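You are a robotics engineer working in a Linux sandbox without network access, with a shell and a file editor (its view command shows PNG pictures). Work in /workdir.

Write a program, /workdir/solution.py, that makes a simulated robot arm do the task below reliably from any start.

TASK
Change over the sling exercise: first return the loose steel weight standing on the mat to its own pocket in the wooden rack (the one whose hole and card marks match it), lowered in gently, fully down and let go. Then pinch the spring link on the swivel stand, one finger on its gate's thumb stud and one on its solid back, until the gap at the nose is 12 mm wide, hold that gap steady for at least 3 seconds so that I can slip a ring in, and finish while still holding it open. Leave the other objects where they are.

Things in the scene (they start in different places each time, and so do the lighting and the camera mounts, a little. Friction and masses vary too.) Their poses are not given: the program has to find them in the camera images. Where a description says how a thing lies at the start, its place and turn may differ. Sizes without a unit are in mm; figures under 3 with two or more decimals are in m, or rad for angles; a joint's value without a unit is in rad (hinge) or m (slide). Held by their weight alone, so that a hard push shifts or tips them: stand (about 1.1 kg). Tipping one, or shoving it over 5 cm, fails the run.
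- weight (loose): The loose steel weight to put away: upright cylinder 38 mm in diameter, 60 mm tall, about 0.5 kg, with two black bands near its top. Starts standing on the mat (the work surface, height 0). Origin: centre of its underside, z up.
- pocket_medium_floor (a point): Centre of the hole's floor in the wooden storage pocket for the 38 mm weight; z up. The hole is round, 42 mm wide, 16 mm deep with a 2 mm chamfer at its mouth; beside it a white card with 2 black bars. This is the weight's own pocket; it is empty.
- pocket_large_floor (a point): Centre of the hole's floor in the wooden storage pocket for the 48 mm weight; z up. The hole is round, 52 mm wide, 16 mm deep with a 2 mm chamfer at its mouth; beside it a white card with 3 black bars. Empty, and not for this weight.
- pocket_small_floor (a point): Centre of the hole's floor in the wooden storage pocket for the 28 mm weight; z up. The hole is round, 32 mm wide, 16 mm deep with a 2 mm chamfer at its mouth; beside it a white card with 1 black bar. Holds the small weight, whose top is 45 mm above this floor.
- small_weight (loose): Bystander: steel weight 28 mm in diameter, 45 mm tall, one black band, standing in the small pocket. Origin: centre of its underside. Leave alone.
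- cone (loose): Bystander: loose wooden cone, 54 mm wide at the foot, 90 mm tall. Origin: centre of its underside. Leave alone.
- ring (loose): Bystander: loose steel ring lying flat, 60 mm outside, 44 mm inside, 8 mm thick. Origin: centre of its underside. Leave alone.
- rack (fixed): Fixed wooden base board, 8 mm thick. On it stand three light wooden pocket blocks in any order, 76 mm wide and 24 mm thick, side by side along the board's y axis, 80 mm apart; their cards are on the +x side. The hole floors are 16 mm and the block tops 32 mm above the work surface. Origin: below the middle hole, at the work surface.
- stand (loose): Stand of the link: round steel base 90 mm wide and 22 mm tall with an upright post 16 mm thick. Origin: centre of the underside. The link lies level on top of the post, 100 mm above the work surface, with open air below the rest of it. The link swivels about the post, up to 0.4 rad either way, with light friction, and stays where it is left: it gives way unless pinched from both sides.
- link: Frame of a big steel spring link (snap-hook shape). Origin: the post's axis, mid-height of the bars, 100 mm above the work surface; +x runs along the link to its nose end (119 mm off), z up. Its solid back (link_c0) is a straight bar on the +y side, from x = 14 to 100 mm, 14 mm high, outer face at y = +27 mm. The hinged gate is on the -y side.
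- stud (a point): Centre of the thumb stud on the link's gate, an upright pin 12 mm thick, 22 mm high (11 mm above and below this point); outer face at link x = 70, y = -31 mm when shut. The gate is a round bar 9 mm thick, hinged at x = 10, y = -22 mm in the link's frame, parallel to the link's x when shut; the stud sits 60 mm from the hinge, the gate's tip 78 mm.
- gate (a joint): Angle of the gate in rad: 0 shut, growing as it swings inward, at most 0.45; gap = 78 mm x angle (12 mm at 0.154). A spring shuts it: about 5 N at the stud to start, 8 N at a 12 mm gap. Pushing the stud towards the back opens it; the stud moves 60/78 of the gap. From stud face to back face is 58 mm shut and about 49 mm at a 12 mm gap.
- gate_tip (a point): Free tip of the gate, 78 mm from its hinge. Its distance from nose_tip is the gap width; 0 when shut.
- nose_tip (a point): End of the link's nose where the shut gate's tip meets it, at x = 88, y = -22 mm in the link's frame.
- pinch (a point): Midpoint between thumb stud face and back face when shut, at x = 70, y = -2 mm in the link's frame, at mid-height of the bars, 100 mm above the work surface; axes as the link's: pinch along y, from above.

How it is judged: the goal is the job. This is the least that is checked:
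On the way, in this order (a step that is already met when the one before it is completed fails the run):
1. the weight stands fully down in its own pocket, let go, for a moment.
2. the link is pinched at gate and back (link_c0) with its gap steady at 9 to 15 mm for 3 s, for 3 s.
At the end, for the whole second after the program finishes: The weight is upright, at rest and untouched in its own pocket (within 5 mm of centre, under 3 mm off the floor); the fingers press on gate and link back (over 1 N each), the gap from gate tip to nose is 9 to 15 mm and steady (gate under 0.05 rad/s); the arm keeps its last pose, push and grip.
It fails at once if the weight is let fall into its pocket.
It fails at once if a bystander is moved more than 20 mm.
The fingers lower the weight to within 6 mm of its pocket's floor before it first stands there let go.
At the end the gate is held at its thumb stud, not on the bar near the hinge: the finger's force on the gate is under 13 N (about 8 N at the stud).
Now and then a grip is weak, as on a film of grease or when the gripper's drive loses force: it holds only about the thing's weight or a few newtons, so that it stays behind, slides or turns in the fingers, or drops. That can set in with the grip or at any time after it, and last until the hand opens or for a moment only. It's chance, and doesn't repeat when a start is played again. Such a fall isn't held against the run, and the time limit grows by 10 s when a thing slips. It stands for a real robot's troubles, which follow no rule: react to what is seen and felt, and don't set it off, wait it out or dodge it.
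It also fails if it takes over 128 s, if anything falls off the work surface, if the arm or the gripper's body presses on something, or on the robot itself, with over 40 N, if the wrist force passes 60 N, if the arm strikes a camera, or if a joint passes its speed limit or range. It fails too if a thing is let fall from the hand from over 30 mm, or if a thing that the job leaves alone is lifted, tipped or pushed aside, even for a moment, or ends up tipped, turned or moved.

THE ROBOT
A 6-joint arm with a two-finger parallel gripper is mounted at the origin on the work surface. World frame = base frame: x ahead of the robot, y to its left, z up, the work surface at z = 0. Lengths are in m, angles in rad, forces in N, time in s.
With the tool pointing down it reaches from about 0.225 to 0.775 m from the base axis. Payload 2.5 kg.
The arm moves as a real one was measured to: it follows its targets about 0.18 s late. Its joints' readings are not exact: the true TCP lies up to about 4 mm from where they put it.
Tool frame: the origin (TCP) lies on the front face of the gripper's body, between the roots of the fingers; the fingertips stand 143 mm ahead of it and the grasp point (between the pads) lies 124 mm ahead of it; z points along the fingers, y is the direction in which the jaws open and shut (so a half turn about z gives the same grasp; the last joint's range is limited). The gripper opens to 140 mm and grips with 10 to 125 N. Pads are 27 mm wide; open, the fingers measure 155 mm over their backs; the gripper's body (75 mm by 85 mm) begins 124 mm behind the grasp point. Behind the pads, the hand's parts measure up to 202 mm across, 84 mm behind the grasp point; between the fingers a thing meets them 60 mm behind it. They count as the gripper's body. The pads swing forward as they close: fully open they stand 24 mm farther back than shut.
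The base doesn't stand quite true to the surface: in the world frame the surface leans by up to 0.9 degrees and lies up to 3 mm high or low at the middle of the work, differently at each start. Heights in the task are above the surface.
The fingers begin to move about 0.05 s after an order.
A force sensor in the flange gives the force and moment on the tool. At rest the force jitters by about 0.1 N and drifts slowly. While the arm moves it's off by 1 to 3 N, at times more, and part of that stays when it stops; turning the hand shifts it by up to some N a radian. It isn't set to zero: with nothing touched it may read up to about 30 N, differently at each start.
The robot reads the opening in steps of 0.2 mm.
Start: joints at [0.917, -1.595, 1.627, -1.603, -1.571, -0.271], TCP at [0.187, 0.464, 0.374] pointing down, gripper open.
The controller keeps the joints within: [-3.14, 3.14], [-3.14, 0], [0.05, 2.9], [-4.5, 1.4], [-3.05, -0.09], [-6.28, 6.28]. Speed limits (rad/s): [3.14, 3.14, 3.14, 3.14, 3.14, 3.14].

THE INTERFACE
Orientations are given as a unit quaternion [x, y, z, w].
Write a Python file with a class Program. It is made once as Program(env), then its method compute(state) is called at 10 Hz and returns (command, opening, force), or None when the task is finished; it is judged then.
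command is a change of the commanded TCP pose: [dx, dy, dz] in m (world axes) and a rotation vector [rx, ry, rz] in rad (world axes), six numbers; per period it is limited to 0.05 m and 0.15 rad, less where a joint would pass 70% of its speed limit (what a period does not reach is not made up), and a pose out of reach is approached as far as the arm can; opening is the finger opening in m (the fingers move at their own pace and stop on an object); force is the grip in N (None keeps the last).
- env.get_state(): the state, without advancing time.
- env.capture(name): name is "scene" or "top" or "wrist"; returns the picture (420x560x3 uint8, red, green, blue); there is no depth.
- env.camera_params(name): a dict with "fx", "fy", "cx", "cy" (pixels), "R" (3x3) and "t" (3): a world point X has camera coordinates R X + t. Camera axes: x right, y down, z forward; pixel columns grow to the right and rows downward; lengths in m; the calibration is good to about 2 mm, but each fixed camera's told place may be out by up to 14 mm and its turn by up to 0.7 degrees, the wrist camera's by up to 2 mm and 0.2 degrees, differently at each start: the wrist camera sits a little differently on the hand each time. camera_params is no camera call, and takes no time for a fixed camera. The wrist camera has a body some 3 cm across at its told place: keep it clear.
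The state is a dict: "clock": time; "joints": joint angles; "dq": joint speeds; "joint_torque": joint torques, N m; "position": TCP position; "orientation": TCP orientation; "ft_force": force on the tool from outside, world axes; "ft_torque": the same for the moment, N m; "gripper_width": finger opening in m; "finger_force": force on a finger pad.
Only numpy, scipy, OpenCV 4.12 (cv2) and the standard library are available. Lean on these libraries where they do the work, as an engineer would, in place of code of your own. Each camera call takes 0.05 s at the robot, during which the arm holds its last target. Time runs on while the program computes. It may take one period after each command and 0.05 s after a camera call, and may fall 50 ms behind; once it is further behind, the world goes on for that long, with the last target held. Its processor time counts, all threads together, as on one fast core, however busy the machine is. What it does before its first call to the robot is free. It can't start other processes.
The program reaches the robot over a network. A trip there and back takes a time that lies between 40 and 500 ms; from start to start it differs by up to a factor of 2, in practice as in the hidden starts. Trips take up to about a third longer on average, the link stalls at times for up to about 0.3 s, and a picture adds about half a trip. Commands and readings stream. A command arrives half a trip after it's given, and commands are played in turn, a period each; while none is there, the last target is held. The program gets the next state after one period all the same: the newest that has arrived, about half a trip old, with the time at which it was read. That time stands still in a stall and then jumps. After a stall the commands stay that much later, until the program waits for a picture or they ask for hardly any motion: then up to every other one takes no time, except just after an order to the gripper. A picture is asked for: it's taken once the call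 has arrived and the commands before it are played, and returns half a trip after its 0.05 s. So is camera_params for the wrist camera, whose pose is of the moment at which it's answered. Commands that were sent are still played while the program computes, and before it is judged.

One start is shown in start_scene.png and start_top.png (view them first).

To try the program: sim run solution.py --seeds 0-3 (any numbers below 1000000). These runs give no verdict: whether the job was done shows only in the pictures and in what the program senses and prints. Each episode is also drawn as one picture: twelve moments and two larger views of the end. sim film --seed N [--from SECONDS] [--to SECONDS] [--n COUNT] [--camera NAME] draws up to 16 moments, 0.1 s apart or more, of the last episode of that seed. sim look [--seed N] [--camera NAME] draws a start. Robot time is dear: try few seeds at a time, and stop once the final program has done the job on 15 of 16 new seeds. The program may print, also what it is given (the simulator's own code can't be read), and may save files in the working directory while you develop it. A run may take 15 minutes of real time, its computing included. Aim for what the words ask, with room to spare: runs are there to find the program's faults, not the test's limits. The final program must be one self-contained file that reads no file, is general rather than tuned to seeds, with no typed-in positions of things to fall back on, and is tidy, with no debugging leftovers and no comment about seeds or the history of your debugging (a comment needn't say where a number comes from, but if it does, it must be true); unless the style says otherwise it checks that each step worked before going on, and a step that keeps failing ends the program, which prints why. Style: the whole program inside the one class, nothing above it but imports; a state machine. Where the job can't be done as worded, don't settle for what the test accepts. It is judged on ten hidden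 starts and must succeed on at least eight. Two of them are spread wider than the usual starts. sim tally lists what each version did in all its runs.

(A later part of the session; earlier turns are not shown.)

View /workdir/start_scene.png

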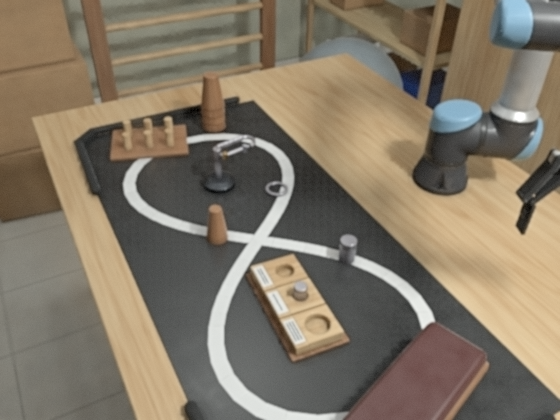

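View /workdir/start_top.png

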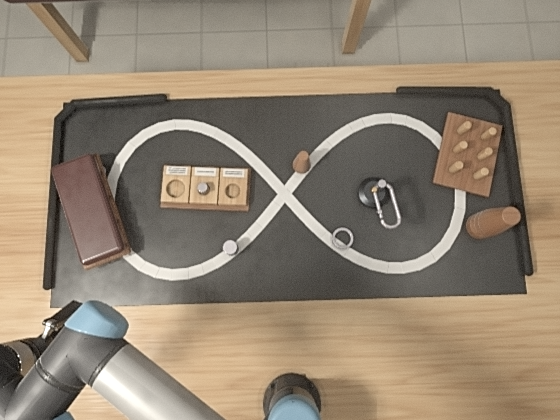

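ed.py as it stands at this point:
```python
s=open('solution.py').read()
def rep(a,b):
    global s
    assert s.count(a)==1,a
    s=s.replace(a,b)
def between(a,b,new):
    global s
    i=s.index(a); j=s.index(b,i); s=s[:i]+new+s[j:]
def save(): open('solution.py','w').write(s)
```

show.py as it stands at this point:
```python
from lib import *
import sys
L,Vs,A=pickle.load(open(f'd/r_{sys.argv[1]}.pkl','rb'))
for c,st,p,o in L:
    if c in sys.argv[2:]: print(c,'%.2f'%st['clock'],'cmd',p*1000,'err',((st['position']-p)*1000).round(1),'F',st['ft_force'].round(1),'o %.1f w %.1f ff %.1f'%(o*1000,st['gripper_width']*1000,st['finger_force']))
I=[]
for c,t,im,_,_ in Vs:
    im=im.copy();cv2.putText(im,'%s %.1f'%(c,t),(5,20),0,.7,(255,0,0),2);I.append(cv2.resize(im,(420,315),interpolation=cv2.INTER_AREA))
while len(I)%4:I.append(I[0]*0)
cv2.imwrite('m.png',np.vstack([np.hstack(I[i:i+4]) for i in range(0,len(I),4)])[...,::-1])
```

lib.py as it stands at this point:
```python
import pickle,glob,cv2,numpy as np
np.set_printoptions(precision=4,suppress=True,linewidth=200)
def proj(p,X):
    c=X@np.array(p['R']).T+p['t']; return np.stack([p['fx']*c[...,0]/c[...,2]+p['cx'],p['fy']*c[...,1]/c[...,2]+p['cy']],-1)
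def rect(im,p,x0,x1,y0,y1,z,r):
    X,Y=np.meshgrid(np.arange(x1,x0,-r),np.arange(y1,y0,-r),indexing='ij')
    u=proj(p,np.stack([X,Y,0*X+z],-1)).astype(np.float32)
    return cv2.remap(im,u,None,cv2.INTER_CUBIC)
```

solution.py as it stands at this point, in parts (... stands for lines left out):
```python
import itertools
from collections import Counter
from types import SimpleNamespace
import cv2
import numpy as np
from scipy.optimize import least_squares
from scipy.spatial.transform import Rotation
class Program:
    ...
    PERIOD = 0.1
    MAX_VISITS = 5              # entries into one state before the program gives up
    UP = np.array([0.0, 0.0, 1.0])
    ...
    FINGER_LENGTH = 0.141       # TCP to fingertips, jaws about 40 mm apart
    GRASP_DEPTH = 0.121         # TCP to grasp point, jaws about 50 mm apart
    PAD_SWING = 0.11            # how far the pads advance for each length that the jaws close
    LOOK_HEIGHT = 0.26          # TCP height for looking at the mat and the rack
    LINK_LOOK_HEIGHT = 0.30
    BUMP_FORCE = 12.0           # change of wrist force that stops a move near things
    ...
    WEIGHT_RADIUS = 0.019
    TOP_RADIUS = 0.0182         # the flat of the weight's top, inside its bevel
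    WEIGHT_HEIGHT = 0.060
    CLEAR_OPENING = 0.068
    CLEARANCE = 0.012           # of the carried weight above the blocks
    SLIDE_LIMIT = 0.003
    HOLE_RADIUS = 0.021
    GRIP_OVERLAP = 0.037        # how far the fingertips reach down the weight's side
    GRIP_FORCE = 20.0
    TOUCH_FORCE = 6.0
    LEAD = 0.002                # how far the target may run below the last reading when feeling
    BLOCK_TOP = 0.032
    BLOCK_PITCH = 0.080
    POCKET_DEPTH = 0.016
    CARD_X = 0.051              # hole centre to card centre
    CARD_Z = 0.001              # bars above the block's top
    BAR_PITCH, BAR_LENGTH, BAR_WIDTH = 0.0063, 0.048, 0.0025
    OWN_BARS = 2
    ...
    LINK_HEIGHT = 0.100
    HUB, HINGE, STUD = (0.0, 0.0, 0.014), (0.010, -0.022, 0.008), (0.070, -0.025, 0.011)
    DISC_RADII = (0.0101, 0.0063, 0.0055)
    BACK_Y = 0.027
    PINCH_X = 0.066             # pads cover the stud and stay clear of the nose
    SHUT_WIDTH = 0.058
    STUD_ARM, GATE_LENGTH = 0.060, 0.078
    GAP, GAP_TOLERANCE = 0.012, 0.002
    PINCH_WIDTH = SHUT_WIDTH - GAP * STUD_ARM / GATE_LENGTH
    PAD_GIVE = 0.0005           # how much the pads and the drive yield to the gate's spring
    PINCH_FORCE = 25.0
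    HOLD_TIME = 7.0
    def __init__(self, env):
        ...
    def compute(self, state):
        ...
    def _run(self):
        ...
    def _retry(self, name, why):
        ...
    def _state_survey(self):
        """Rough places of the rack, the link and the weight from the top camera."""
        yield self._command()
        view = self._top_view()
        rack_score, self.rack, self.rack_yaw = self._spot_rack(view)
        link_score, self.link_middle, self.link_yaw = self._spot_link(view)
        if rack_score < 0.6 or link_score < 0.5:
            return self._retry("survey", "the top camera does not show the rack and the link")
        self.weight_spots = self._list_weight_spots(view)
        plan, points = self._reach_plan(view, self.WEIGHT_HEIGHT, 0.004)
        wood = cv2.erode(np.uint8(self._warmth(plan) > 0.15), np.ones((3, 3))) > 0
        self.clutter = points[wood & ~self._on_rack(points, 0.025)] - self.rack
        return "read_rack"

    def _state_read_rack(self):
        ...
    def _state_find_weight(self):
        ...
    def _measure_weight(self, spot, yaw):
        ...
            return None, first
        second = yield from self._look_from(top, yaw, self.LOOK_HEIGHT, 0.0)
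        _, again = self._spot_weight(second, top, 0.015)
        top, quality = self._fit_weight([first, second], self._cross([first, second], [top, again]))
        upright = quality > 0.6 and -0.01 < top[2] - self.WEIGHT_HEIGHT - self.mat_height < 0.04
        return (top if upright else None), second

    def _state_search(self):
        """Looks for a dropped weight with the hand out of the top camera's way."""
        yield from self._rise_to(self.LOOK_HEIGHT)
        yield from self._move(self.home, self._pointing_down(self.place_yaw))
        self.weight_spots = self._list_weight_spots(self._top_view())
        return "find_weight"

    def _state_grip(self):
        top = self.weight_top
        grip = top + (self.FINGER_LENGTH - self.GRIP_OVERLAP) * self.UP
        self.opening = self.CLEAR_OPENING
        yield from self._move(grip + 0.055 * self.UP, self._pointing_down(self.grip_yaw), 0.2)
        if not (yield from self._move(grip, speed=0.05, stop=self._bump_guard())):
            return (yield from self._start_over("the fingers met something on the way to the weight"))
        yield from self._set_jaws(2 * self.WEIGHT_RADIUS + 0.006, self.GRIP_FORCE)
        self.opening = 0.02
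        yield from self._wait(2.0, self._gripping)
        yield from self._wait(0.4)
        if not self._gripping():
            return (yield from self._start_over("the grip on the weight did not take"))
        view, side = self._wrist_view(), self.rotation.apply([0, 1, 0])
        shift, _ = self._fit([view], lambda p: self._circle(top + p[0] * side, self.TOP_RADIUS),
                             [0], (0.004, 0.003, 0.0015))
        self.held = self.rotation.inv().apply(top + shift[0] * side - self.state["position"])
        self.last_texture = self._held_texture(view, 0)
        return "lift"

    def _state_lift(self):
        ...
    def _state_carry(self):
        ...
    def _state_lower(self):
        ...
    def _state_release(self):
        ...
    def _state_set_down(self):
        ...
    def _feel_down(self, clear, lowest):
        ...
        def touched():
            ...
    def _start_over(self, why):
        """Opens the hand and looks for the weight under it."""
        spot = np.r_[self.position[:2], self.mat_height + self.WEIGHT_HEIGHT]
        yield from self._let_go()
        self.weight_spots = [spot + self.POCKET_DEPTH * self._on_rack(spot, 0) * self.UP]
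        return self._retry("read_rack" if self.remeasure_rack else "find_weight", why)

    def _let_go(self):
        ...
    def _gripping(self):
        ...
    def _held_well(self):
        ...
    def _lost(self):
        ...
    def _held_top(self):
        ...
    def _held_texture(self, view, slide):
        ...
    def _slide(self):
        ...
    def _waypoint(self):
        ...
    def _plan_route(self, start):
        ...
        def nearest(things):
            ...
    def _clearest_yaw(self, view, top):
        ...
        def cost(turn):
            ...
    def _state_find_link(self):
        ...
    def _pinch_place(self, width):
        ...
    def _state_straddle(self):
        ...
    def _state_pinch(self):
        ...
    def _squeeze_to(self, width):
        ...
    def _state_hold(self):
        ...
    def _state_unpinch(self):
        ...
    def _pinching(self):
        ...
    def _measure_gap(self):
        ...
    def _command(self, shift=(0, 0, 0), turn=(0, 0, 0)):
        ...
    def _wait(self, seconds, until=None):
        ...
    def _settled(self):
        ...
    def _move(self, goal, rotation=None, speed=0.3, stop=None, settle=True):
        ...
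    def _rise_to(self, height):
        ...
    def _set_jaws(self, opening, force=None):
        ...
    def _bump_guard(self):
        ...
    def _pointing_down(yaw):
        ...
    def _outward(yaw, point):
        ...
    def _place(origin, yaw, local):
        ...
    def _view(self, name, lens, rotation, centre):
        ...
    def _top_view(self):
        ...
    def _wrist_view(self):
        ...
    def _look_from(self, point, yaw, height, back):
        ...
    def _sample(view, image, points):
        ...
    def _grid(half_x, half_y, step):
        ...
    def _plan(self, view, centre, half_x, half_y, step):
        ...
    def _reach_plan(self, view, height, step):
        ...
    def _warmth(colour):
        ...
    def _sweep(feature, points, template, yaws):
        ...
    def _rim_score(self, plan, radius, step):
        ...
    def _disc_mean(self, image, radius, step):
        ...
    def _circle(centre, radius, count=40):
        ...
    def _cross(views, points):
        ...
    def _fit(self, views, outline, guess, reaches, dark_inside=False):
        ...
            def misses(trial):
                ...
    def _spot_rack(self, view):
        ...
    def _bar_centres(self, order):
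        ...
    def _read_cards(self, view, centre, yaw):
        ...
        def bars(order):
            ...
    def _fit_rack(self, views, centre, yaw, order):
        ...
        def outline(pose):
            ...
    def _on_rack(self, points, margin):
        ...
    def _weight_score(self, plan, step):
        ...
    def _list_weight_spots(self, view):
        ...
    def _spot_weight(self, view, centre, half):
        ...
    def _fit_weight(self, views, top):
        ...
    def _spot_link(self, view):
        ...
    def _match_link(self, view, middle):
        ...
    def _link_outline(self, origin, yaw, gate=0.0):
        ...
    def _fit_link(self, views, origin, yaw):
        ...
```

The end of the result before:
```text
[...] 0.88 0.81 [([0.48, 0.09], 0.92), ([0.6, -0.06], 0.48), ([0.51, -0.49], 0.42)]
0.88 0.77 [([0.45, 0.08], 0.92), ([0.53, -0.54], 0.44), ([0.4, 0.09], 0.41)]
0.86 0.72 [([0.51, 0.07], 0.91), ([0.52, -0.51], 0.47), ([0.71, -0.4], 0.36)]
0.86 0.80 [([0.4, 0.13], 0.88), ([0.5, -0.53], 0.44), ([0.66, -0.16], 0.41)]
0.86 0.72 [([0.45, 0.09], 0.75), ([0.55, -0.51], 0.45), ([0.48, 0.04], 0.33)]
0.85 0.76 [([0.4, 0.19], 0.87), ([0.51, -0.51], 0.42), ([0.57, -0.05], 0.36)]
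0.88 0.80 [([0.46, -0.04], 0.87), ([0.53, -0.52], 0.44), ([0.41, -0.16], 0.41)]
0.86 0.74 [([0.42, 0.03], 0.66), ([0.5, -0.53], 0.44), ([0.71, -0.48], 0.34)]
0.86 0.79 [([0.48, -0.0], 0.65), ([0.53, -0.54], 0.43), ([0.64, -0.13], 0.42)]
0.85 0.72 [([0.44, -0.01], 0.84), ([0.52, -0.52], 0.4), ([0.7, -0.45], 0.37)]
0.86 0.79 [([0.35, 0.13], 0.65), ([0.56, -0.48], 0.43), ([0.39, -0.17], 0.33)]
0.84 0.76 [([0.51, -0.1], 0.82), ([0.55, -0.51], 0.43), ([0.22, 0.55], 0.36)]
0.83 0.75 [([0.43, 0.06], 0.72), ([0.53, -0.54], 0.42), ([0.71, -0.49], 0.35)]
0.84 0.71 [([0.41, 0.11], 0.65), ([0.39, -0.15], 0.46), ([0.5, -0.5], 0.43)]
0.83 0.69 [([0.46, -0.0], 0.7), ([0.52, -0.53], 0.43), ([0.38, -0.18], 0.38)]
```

```bash
cd /workdir; python3 - <<'E'
from ed import *
between("    def _state_search","    def _state_grip",'''    def _state_search(self):
        """Looks around the weight's last known place with the hand out of the top camera's way."""
        yield from self._rise_to(self.LOOK_HEIGHT)
        yield from self._move(self.home, self._pointing_down(self.place_yaw))
        self.weight_spots = [spot for spot in self._list_weight_spots(self._top_view())
                             if np.linalg.norm(spot - self.weight_top) < 0.2][:2]
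        return "find_weight"

''')
rep('''        if rack_score < 0.6 or link_score < 0.5:
            return self._retry("survey", "the top camera does not show the rack and the link")
        self.weight_spots = self._list_weight_spots(view)
''','''        self.weight_spots = self._list_weight_spots(view)
        if rack_score < 0.6 or link_score < 0.45 or not self.weight_spots:
            return self._retry("survey", "the top camera does not show rack, link and weight")
        self.weight_top = self.weight_spots[0]
''')
between("        spot = np.r_[self.position[:2], self.mat_height","        return self._retry(\"read_rack\" if",'''        depth = self.POCKET_DEPTH if self._on_rack(self.position, 0) else 0.0
        self.weight_top = np.r_[self.position[:2], self.mat_height + depth + self.WEIGHT_HEIGHT]
        self.weight_spots = [self.weight_top]
        yield from self._let_go()
''')
save()
E
cat > mkinj.py <<'E'
import sys
open(sys.argv[1],'w').write(open('solution.py').read()+open('devtail.py').read()+f'''
Dev=Program
class Program(Dev):
    INJ={sys.argv[2]}
    def compute(s,st):
        r=super().compute(st)
        if not hasattr(s,'cnt'): s.cnt={{}}
        k=s.cur
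        if k=='carry' and s._on_rack(s.position,0): k='over'
        s.cnt[k]=s.cnt.get(k,0)+1
        for state,t0,n,o in s.INJ:
            if k==state and s.cnt[k]==t0:
                print('INJECT',state,st['clock'])
                if o=='miss': s.mouth=s.mouth+[0.005,0.002,0]; s.route[-1]=s.route[-1]+[.005,.002,0]
                else: s.left,s.o=n,o
        if r is not None and getattr(s,'left',0)>0:
            s.left-=1
            if s.opening>s.o: s.left=0
            else: r=(r[0],s.o,r[2])
        return r
''')
E
cat > fmt.sh <<'E'
grep -vE "^         _(fit|spot|match|read|plan)" $1 | grep -vE "drawn|printed:" | sed -E 's/peaks.*: \{/{/; s/, [0-9.]+ s of it.*\)/)/' | awk '/^seed/{printf "\n"} /_slide|_measure_gap/{printf "[%.1f] ",$2*1000;next} {gsub(/^ +/,""); printf "%s | ",$0}'; echo
E
python3 mkinj.py iA.py "[('lift',1,16,.040),('hold',20,99,.055)]"; python3 mkinj.py iB.py "[('carry',8,3,.0378)]"; python3 mkinj.py iC.py "[('over',1,3,.0378)]"; python3 mkinj.py iD.py "[('carry',3,0,'miss')]"
(sim run iA.py --seeds 19 > oA.txt; sim run iB.py --seeds 13 > oB.txt; sim run iC.py --seeds 15 > oC.txt; sim run iD.py --seeds 2 > oD.txt); for x in A B C D; do bash fmt.sh o$x.txt; done
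```

```text

seed 19: ran (95.71 s) | {'wrist_N': 16.26, 'joint_speed': 0.24} | TAG 5466701016 | 0.2 survey | 0.3 read_rack | 6.2 find_weight | 11.9 grip | 17.9 lift | INJECT lift 17.925 | 20.5 s: the weight slipped as it was lifted; going to step 'set_down'. | 20.5 set_down | [0.0] 22.6 s: the weight slipped as it was lifted; going to step 'find_weight'. | 22.6 find_weight | 26.3 grip | 32.1 lift | [-0.5] 34.6 carry | [-1.0] 41.6 lower | [-1.0] 49.1 release | 54.4 find_link | 60.9 straddle | 65.0 pinch | [11.6] 68.5 hold | INJECT hold 71.0333 | 71.7 s: the grip on the link gave way; going to step 'unpinch'. | 71.7 unpinch | 74.0 find_link | 78.2 straddle | 82.2 pinch | [12.1] 85.4 hold | [12.0] Done: the weight is in its pocket and the gate is held 12.0 mm open. | 1 run | 

seed 13: ran (120.89 s) | {'wrist_N': 35.13, 'joint_speed': 0.24} | TAG 5533238982 | 0.2 survey | 0.4 read_rack | 6.3 find_weight | 12.0 grip | 17.9 lift | [22.0] 20.5 s: the weight slipped as it was lifted; going to step 'set_down'. | 20.5 set_down | [22.0] 27.3 s: the weight slipped as it was lifted; going to step 'find_weight'. | 27.3 find_weight | 31.2 grip | 37.4 lift | [21.5] 40.0 s: the weight slipped as it was lifted; going to step 'set_down'. | 40.0 set_down | [21.5] 46.5 s: the weight slipped as it was lifted; going to step 'find_weight'. | 46.5 find_weight | 50.6 grip | 56.8 lift | [-0.5] 59.3 carry | INJECT carry 60.7333 | 63.2 s: the weight slipped or was held back on the way; going to step 'set_down'. | 63.2 set_down | 64.3 s: the weight slipped or was held back on the way; going to step 'find_weight'. | 64.3 find_weight | 68.2 grip | 74.3 lift | [-0.5] 76.9 carry | [-0.5] 83.2 lower | [-0.5] 90.9 release | 96.3 find_link | 102.4 straddle | 106.8 pinch | [11.5] 110.2 hold | [11.5] Done: the weight is in its pocket and the gate is held 11.5 mm open. | 1 run | 

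seed 15: ran (76.23 s) | {'wrist_N': 27.28, 'joint_speed': 0.29} | TAG 5639306416 | 0.2 survey | 0.3 read_rack | 5.9 find_weight | 10.9 grip | 16.6 lift | [22.0] 18.9 s: the weight slipped as it was lifted; going to step 'set_down'. | 18.9 set_down | [22.0] 25.1 s: the weight slipped as it was lifted; going to step 'find_weight'. | 25.1 find_weight | 28.6 grip | 34.0 lift | [-0.5] 36.5 carry | [-0.5] INJECT over 40.0167 | 41.6 lower | [-0.5] 48.9 release | 53.5 find_link | 59.1 straddle | 63.0 pinch | [11.6] 66.1 hold | [11.5] Done: the weight is in its pocket and the gate is held 11.5 mm open. | 1 run | 

seed 2: ran (90.97 s) | {'wrist_N': 19.33, 'joint_speed': 0.22} | TAG 5701822788 | 0.2 survey | 0.3 read_rack | 5.8 find_weight | 10.8 grip | 16.1 lift | [-0.5] 18.5 carry | INJECT carry 19.3 | [-0.5] 24.2 lower | [-0.5] [0.0] 28.3 s: the weight came down on the hole's rim; going to step 'set_down'. | 28.3 set_down | [-0.5] 36.8 s: the weight came down on the hole's rim; going to step 'read_rack'. | 36.8 read_rack | 40.2 find_weight | 45.0 grip | 50.3 lift | [-0.5] 52.6 carry | [-0.5] 56.9 lower | [-0.5] 63.5 release | 68.1 find_link | 73.8 straddle | 77.7 pinch | [11.4] 80.9 hold | [11.4] Done: the weight is in its pocket and the gate is held 11.4 mm open. | 1 run |
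```

```bash
cd /workdir; python3 show.py 5533238982 grip lift set_down | sed -n '44,125p' | cut -c1-130; python3 -c "
from lib import *
o=[]
for t in (5533238982,5639306416):
  L,Vs,A=pickle.load(open(f'd/r_{t}.pkl','rb'))
  o.append(np.hstack([cv2.resize(v[2][170:305,250:340],None,fx=2,fy=2) for v in Vs if v[0] in ('grip','lift','set_down','carry','lower')][:7]))
cv2.imwrite('m.png',np.vstack(o)[...,::-1])"
```

View /workdir/m.png

```text
grip 17.00 cmd [458.3875  47.6183 169.165 ] err [0. 0. 0.] F [ 1.9 14.9  3.6] o 20.0 w 44.0 ff 0.0
grip 17.12 cmd [458.3875  47.6183 169.165 ] err [0. 0. 0.] F [ 2.1 15.1  3.5] o 20.0 w 44.0 ff 0.0
grip 17.23 cmd [458.3875  47.6183 169.165 ] err [ 0. -0.  0.] F [ 2.  15.1  3.8] o 20.0 w 44.0 ff 0.0
grip 17.33 cmd [458.3875  47.6183 169.165 ] err [-0.  0. -0.] F [ 2.1 15.   3.8] o 20.0 w 44.0 ff 0.0
grip 17.43 cmd [458.3875  47.6183 169.165 ] err [ 0. -0. -0.] F [ 2.3 15.   3.2] o 20.0 w 44.0 ff 0.0
grip 17.52 cmd [458.3875  47.6183 169.165 ] err [0.1 0.2 0.2] F [ 1.4 14.1  8. ] o 20.0 w 37.0 ff 19.9
grip 17.59 cmd [458.3875  47.6183 169.165 ] err [0.1 0.1 0.2] F [ 2.  16.5  8. ] o 20.0 w 37.0 ff 20.2
grip 17.65 cmd [458.3875  47.6183 169.165 ] err [0.1 0.1 0.2] F [ 1.7 16.3  8.1] o 20.0 w 37.0 ff 20.2
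grip 17.80 cmd [458.3875  47.6183 169.165 ] err [0.1 0.1 0.2] F [ 2.8 15.6  5.9] o 20.0 w 37.0 ff 20.0
lift 17.93 cmd [458.3875  47.6183 170.5002] err [ 0.1  0.1 -1.2] F [ 2.1 15.8  6. ] o 20.0 w 37.0 ff 20.0
lift 18.77 cmd [458.3875  47.6183 173.1706] err [ 0.1  0.1 -3.9] F [ 2.1 15.5  5.8] o 20.0 w 37.0 ff 20.0
lift 18.87 cmd [458.3875  47.6183 177.1762] err [ 0.1  0.1 -7.8] F [ 2.4 15.8  6.3] o 20.0 w 37.0 ff 20.0
lift 18.99 cmd [458.3875  47.6183 182.5171] err [  0.1   0.1 -13.2] F [ 2.4 16.2  5.9] o 20.0 w 37.0 ff 20.0
lift 19.09 cmd [458.3875  47.6183 187.8579] err [  0.1   0.1 -18.5] F [ 2.2 15.9  6.2] o 20.0 w 37.0 ff 20.0
lift 19.17 cmd [458.3875  47.6183 193.1987] err [  0.1   0.1 -23.9] F [ 2.1 16.2  6.3] o 20.0 w 37.0 ff 20.0
lift 19.27 cmd [458.3875  47.6183 198.5396] err [  0.    0.1 -29.1] F [ 2.7 15.5  2.3] o 20.0 w 37.0 ff 19.8
lift 19.38 cmd [458.3875  47.6183 203.8804] err [ -0.1   0.1 -33.3] F [ 2.2 16.6  2.1] o 20.0 w 37.0 ff 19.7
lift 19.48 cmd [458.3875  47.6183 207.886 ] err [ -0.1   0.1 -34.6] F [ 1.9 16.7  1.8] o 20.0 w 37.0 ff 19.7
lift 19.57 cmd [458.3875  47.6183 210.5564] err [ -0.1   0.1 -34.2] F [ 1.9 16.2  1.5] o 20.0 w 36.9 ff 19.7
lift 19.67 cmd [458.3875  47.6183 211.8916] err [ -0.1   0.1 -30.9] F [ 2.4 16.   0.9] o 20.0 w 36.7 ff 19.7
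lift 19.77 cmd [458.3875  47.6183 211.8916] err [ -0.    0.1 -25.4] F [ 1.9 15.3  1.6] o 20.0 w 36.6 ff 19.7
lift 19.88 cmd [458.3875  47.6183 211.8916] err [ -0.    0.1 -19.7] F [ 2.1 15.9  1.6] o 20.0 w 36.4 ff 19.7
lift 19.95 cmd [458.3875  47.6183 211.8916] err [ -0.2   0.  -16.6] F [ 1.7 16.  -3.1] o 20.0 w 36.3 ff 21.3
lift 20.02 cmd [458.3875  47.6183 211.8916] err [ -0.2   0.  -12.8] F [ 1.3 16.3 -3.7] o 20.0 w 36.3 ff 21.3
lift 20.17 cmd [458.3875  47.6183 211.8916] err [-0.2  0.  -6.6] F [ 1.1 14.5 -2.2] o 20.0 w 36.3 ff 21.3
lift 20.28 cmd [458.3875  47.6183 211.8916] err [-0.2  0.  -3.1] F [ 2.2 15.4 -3.1] o 20.0 w 36.3 ff 21.3
lift 20.37 cmd [458.3875  47.6183 211.8916] err [-0.2  0.  -1.6] F [ 2.4 15.4 -2.8] o 20.0 w 36.3 ff 21.3
set_down 20.47 cmd [458.3875  47.6183 211.193 ] err [-0.2  0.1 -0.2] F [ 2.5 15.2 -2.7] o 20.0 w 36.3 ff 21.3
set_down 22.05 cmd [458.3875  47.6183 209.7958] err [-0.3  0.1  1.6] F [ 2.7 15.5 -2.9] o 20.0 w 36.3 ff 21.3
set_down 22.11 cmd [458.3875  47.6183 207.7   ] err [-0.3  0.1  3.7] F [ 2.7 15.3 -3.3] o 20.0 w 36.3 ff 21.3
set_down 22.27 cmd [458.3875  47.6183 204.9055] err [-0.3  0.1  6.5] F [ 2.5 15.2 -3.1] o 20.0 w 36.3 ff 21.3
set_down 22.37 cmd [458.3875  47.6183 202.1111] err [-0.3  0.1  9.3] F [ 2.4 15.4 -3.2] o 20.0 w 36.3 ff 21.3
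set_down 22.44 cmd [458.3875  47.6183 200.0152] err [-0.3  0.  11.4] F [ 2.6 15.2 -2.7] o 20.0 w 36.3 ff 21.3
set_down 22.53 cmd [458.3875  47.6183 198.618 ] err [-0.2  0.1 12.6] F [ 2.1 14.9 -2.7] o 20.0 w 36.3 ff 21.3
set_down 22.66 cmd [458.3875  47.6183 197.9194] err [-0.2  0.  12.5] F [ 2.2 15.2 -3.1] o 20.0 w 36.3 ff 21.3
set_down 22.74 cmd [458.3875  47.6183 197.9194] err [-0.2  0.1 11.4] F [ 2.8 15.9 -3. ] o 20.0 w 36.3 ff 21.3
set_down 22.83 cmd [458.3875  47.6183 197.9194] err [-0.2  0.1  9.7] F [ 2.5 15.9 -2.3] o 20.0 w 36.3 ff 21.3
set_down 22.93 cmd [458.3875  47.6183 197.9194] err [-0.2  0.1  7.2] F [ 2.  15.2 -2.2] o 20.0 w 36.3 ff 21.3
set_down 23.04 cmd [458.3875  47.6183 197.9194] err [-0.3  0.1  4.7] F [ 2.3 15.6 -2.9] o 20.0 w 36.3 ff 21.3
set_down 23.07 cmd [458.3875  47.6183 197.9194] err [-0.3  0.1  4.1] F [ 2.4 15.9 -3.4] o 20.0 w 36.3 ff 21.3
set_down 23.25 cmd [458.3875  47.6183 197.9194] err [-0.3  0.1  1. ] F [ 1.6 15.4 -3. ] o 20.0 w 36.3 ff 21.3
set_down 23.35 cmd [458.3875  47.6183 197.9194] err [-0.3  0.1  0.2] F [ 2.2 15.1 -2.9] o 20.0 w 36.3 ff 21.3
set_down 23.48 cmd [458.3875  47.6183 197.3194] err [-0.3  0.1  0.3] F [ 1.9 15.7 -2.3] o 20.0 w 36.3 ff 21.3
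set_down 23.54 cmd [458.3875  47.6183 196.7194] err [-0.3  0.1  0.8] F [ 2.1 15.8 -2.4] o 20.0 w 36.3 ff 21.3
set_down 23.65 cmd [458.3875  47.6183 196.1194] err [-0.3  0.1  1.4] F [ 1.6 15.3 -2.6] o 20.0 w 36.3 ff 21.3
set_down 23.71 cmd [458.3875  47.6183 195.5194] err [-0.3  0.1  1.9] F [ 2.  15.2 -2.3] o 20.0 w 36.3 ff 21.3
set_down 23.71 cmd [458.3875  47.6183 195.4676] err [-0.3  0.1  2. ] F [ 2.  15.2 -2.3] o 20.0 w 36.3 ff 21.3
set_down 23.97 cmd [458.3875  47.6183 195.463 ] err [-0.3  0.1  2. ] F [ 1.9 15.5 -2.5] o 20.0 w 36.3 ff 21.3
set_down 24.05 cmd [458.3875  47.6183 195.4149] err [-0.3  0.1  2. ] F [ 1.8 15.4 -2.6] o 20.0 w 36.3 ff 21.3
set_down 24.17 cmd [458.3875  47.6183 195.0964] err [-0.3  0.1  2. ] F [ 1.1 15.7 -2.8] o 20.0 w 36.3 ff 21.3
set_down 24.27 cmd [458.3875  47.6183 194.7553] err [-0.3  0.   2. ] F [ 1.6 15.8 -3.1] o 20.0 w 36.3 ff 21.3
set_down 24.32 cmd [458.3875  47.6183 194.5109] err [-0.3  0.1  2. ] F [ 1.7 15.1 -2.3] o 20.0 w 36.3 ff 21.3
set_down 24.46 cmd [458.3875  47.6183 193.9109] err [-0.3  0.   1.8] F [ 1.5 15.2 -2.4] o 20.0 w 36.3 ff 21.3
set_down 24.54 cmd [458.3875  47.6183 193.3405] err [-0.3  0.1  2. ] F [ 1.7 15.  -2.6] o 20.0 w 36.3 ff 21.3
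set_down 24.64 cmd [458.3875  47.6183 193.1069] err [-0.3  0.1  2. ] F [ 1.8 15.1 -2.8] o 20.0 w 36.3 ff 21.3
set_down 24.75 cmd [458.3875  47.6183 192.9274] err [-0.3  0.1  2. ] F [ 1.8 14.9 -2.8] o 20.0 w 36.3 ff 21.3
set_down 24.85 cmd [458.3875  47.6183 192.6787] err [-0.3  0.1  2. ] F [ 1.7 15.4 -3.2] o 20.0 w 36.3 ff 21.3
set_down 24.93 cmd [458.3875  47.6183 192.4307] err [-0.3  0.1  2. ] F [ 1.2 15.2 -3.2] o 20.0 w 36.3 ff 21.3
set_down 25.02 cmd [458.3875  47.6183 192.1698] err [-0.3  0.1  2. ] F [ 1.4 15.4 -2.9] o 20.0 w 36.3 ff 21.3
set_down 25.14 cmd [458.3875  47.6183 191.5887] err [-0.3  0.1  2. ] F [ 1.8 15.3 -2.4] o 20.0 w 36.3 ff 21.3
set_down 25.25 cmd [458.3875  47.6183 191.0938] err [-0.3  0.1  2. ] F [ 2.  15.1 -2.8] o 20.0 w 36.3 ff 21.3
set_down 25.32 cmd [458.3875  47.6183 190.8379] err [-0.3  0.   2. ] F [ 2.2 15.2 -2.6] o 20.0 w 36.3 ff 21.3
set_down 25.40 cmd [458.3875  47.6183 190.647 ] err [-0.3  0.1  2. ] F [ 1.5 15.5 -2. ] o 20.0 w 36.3 ff 21.3
set_down 25.56 cmd [458.3875  47.6183 190.3267] err [-0.3  0.1  2. ] F [ 1.  15.1  0.7] o 20.0 w 36.3 ff 21.5
set_down 25.62 cmd [458.3875  47.6183 190.3086] err [-0.2  0.1  2. ] F [ 0.9 15.3  2.4] o 20.0 w 36.3 ff 21.7
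set_down 25.72 cmd [458.3875  47.6183 192.2845] err [-0.2  0.   0. ] F [-0.4 15.6  5.5] o 20.0 w 36.3 ff 21.9
set_down 25.85 cmd [458.3875  47.6183 192.2845] err [-0.   0.  -0.1] F [-2.6 16.2 14.5] o 20.0 w 36.3 ff 22.5
set_down 25.93 cmd [458.3875  47.6183 192.2845] err [ 0.   0.  -0.2] F [-4.5 16.6 20.6] o 20.0 w 36.3 ff 23.0
set_down 26.05 cmd [458.3875  47.6183 192.2845] err [ 0.2  0.  -0.2] F [-6.5 17.  28. ] o 58.0 w 36.3 ff 23.5
set_down 26.15 cmd [458.3875  47.6183 192.2845] err [ 0.3  0.  -0.2] F [-7.6 17.4 32. ] o 58.0 w 36.3 ff 23.8
set_down 26.26 cmd [458.3875  47.6183 192.2845] err [ 0.3  0.  -0.3] F [-9.4 17.7 36.5] o 58.0 w 36.3 ff 24.2
set_down 26.36 cmd [458.3875  47.6183 192.2845] err [ 0.4  0.  -0.3] F [-9.  17.5 34.9] o 58.0 w 36.3 ff 24.1
set_down 26.47 cmd [458.3875  47.6183 192.2845] err [ 0.1  0.1 -0.1] F [-4.  17.  17.2] o 58.0 w 36.3 ff 22.8
set_down 26.55 cmd [458.3875  47.6183 192.2845] err [-0.   0.1 -0. ] F [-2.  16.3 11. ] o 58.0 w 36.3 ff 22.3
set_down 26.64 cmd [458.3875  47.6183 192.2845] err [-0.1  0.1 -0.1] F [ 2.  15.6  3.8] o 58.0 w 40.2 ff 0.0
set_down 26.73 cmd [458.3875  47.6183 196.2608] err [-0.  0. -4.] F [ 1.8 15.5  3.9] o 58.0 w 57.7 ff 0.0
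set_down 26.87 cmd [458.3875  47.6183 204.2133] err [  0.   -0.  -11.9] F [ 1.8 15.6  4.1] o 58.0 w 58.0 ff 0.0
set_down 26.89 cmd [458.3875  47.6183 216.1422] err [ -0.    0.  -23.9] F [ 1.4 15.6  3.9] o 58.0 w 58.0 ff 0.0
set_down 27.06 cmd [458.3875  47.6183 228.0711] err [ -0.    0.  -35.8] F [ 1.5 15.6  3.9] o 58.0 w 58.0 ff 0.0
set_down 27.16 cmd [458.3875  47.6183 236.0237] err [  0.   -0.  -43.7] F [ 1.7 16.   3.6] o 58.0 w 58.0 ff 0.0
set_down 27.25 cmd [458.3875  47.6183 240.    ] err [  0.    0.  -47.7] F [ 2.2 15.8  3.9] o 58.0 w 58.0 ff 0.0
grip 31.17 cmd [458.3475  46.1037 255.5436] err [-0.2  0.   4.4] F [ 1.6 15.3  4. ] o 68.0 w 139.9 ff 0.0
```

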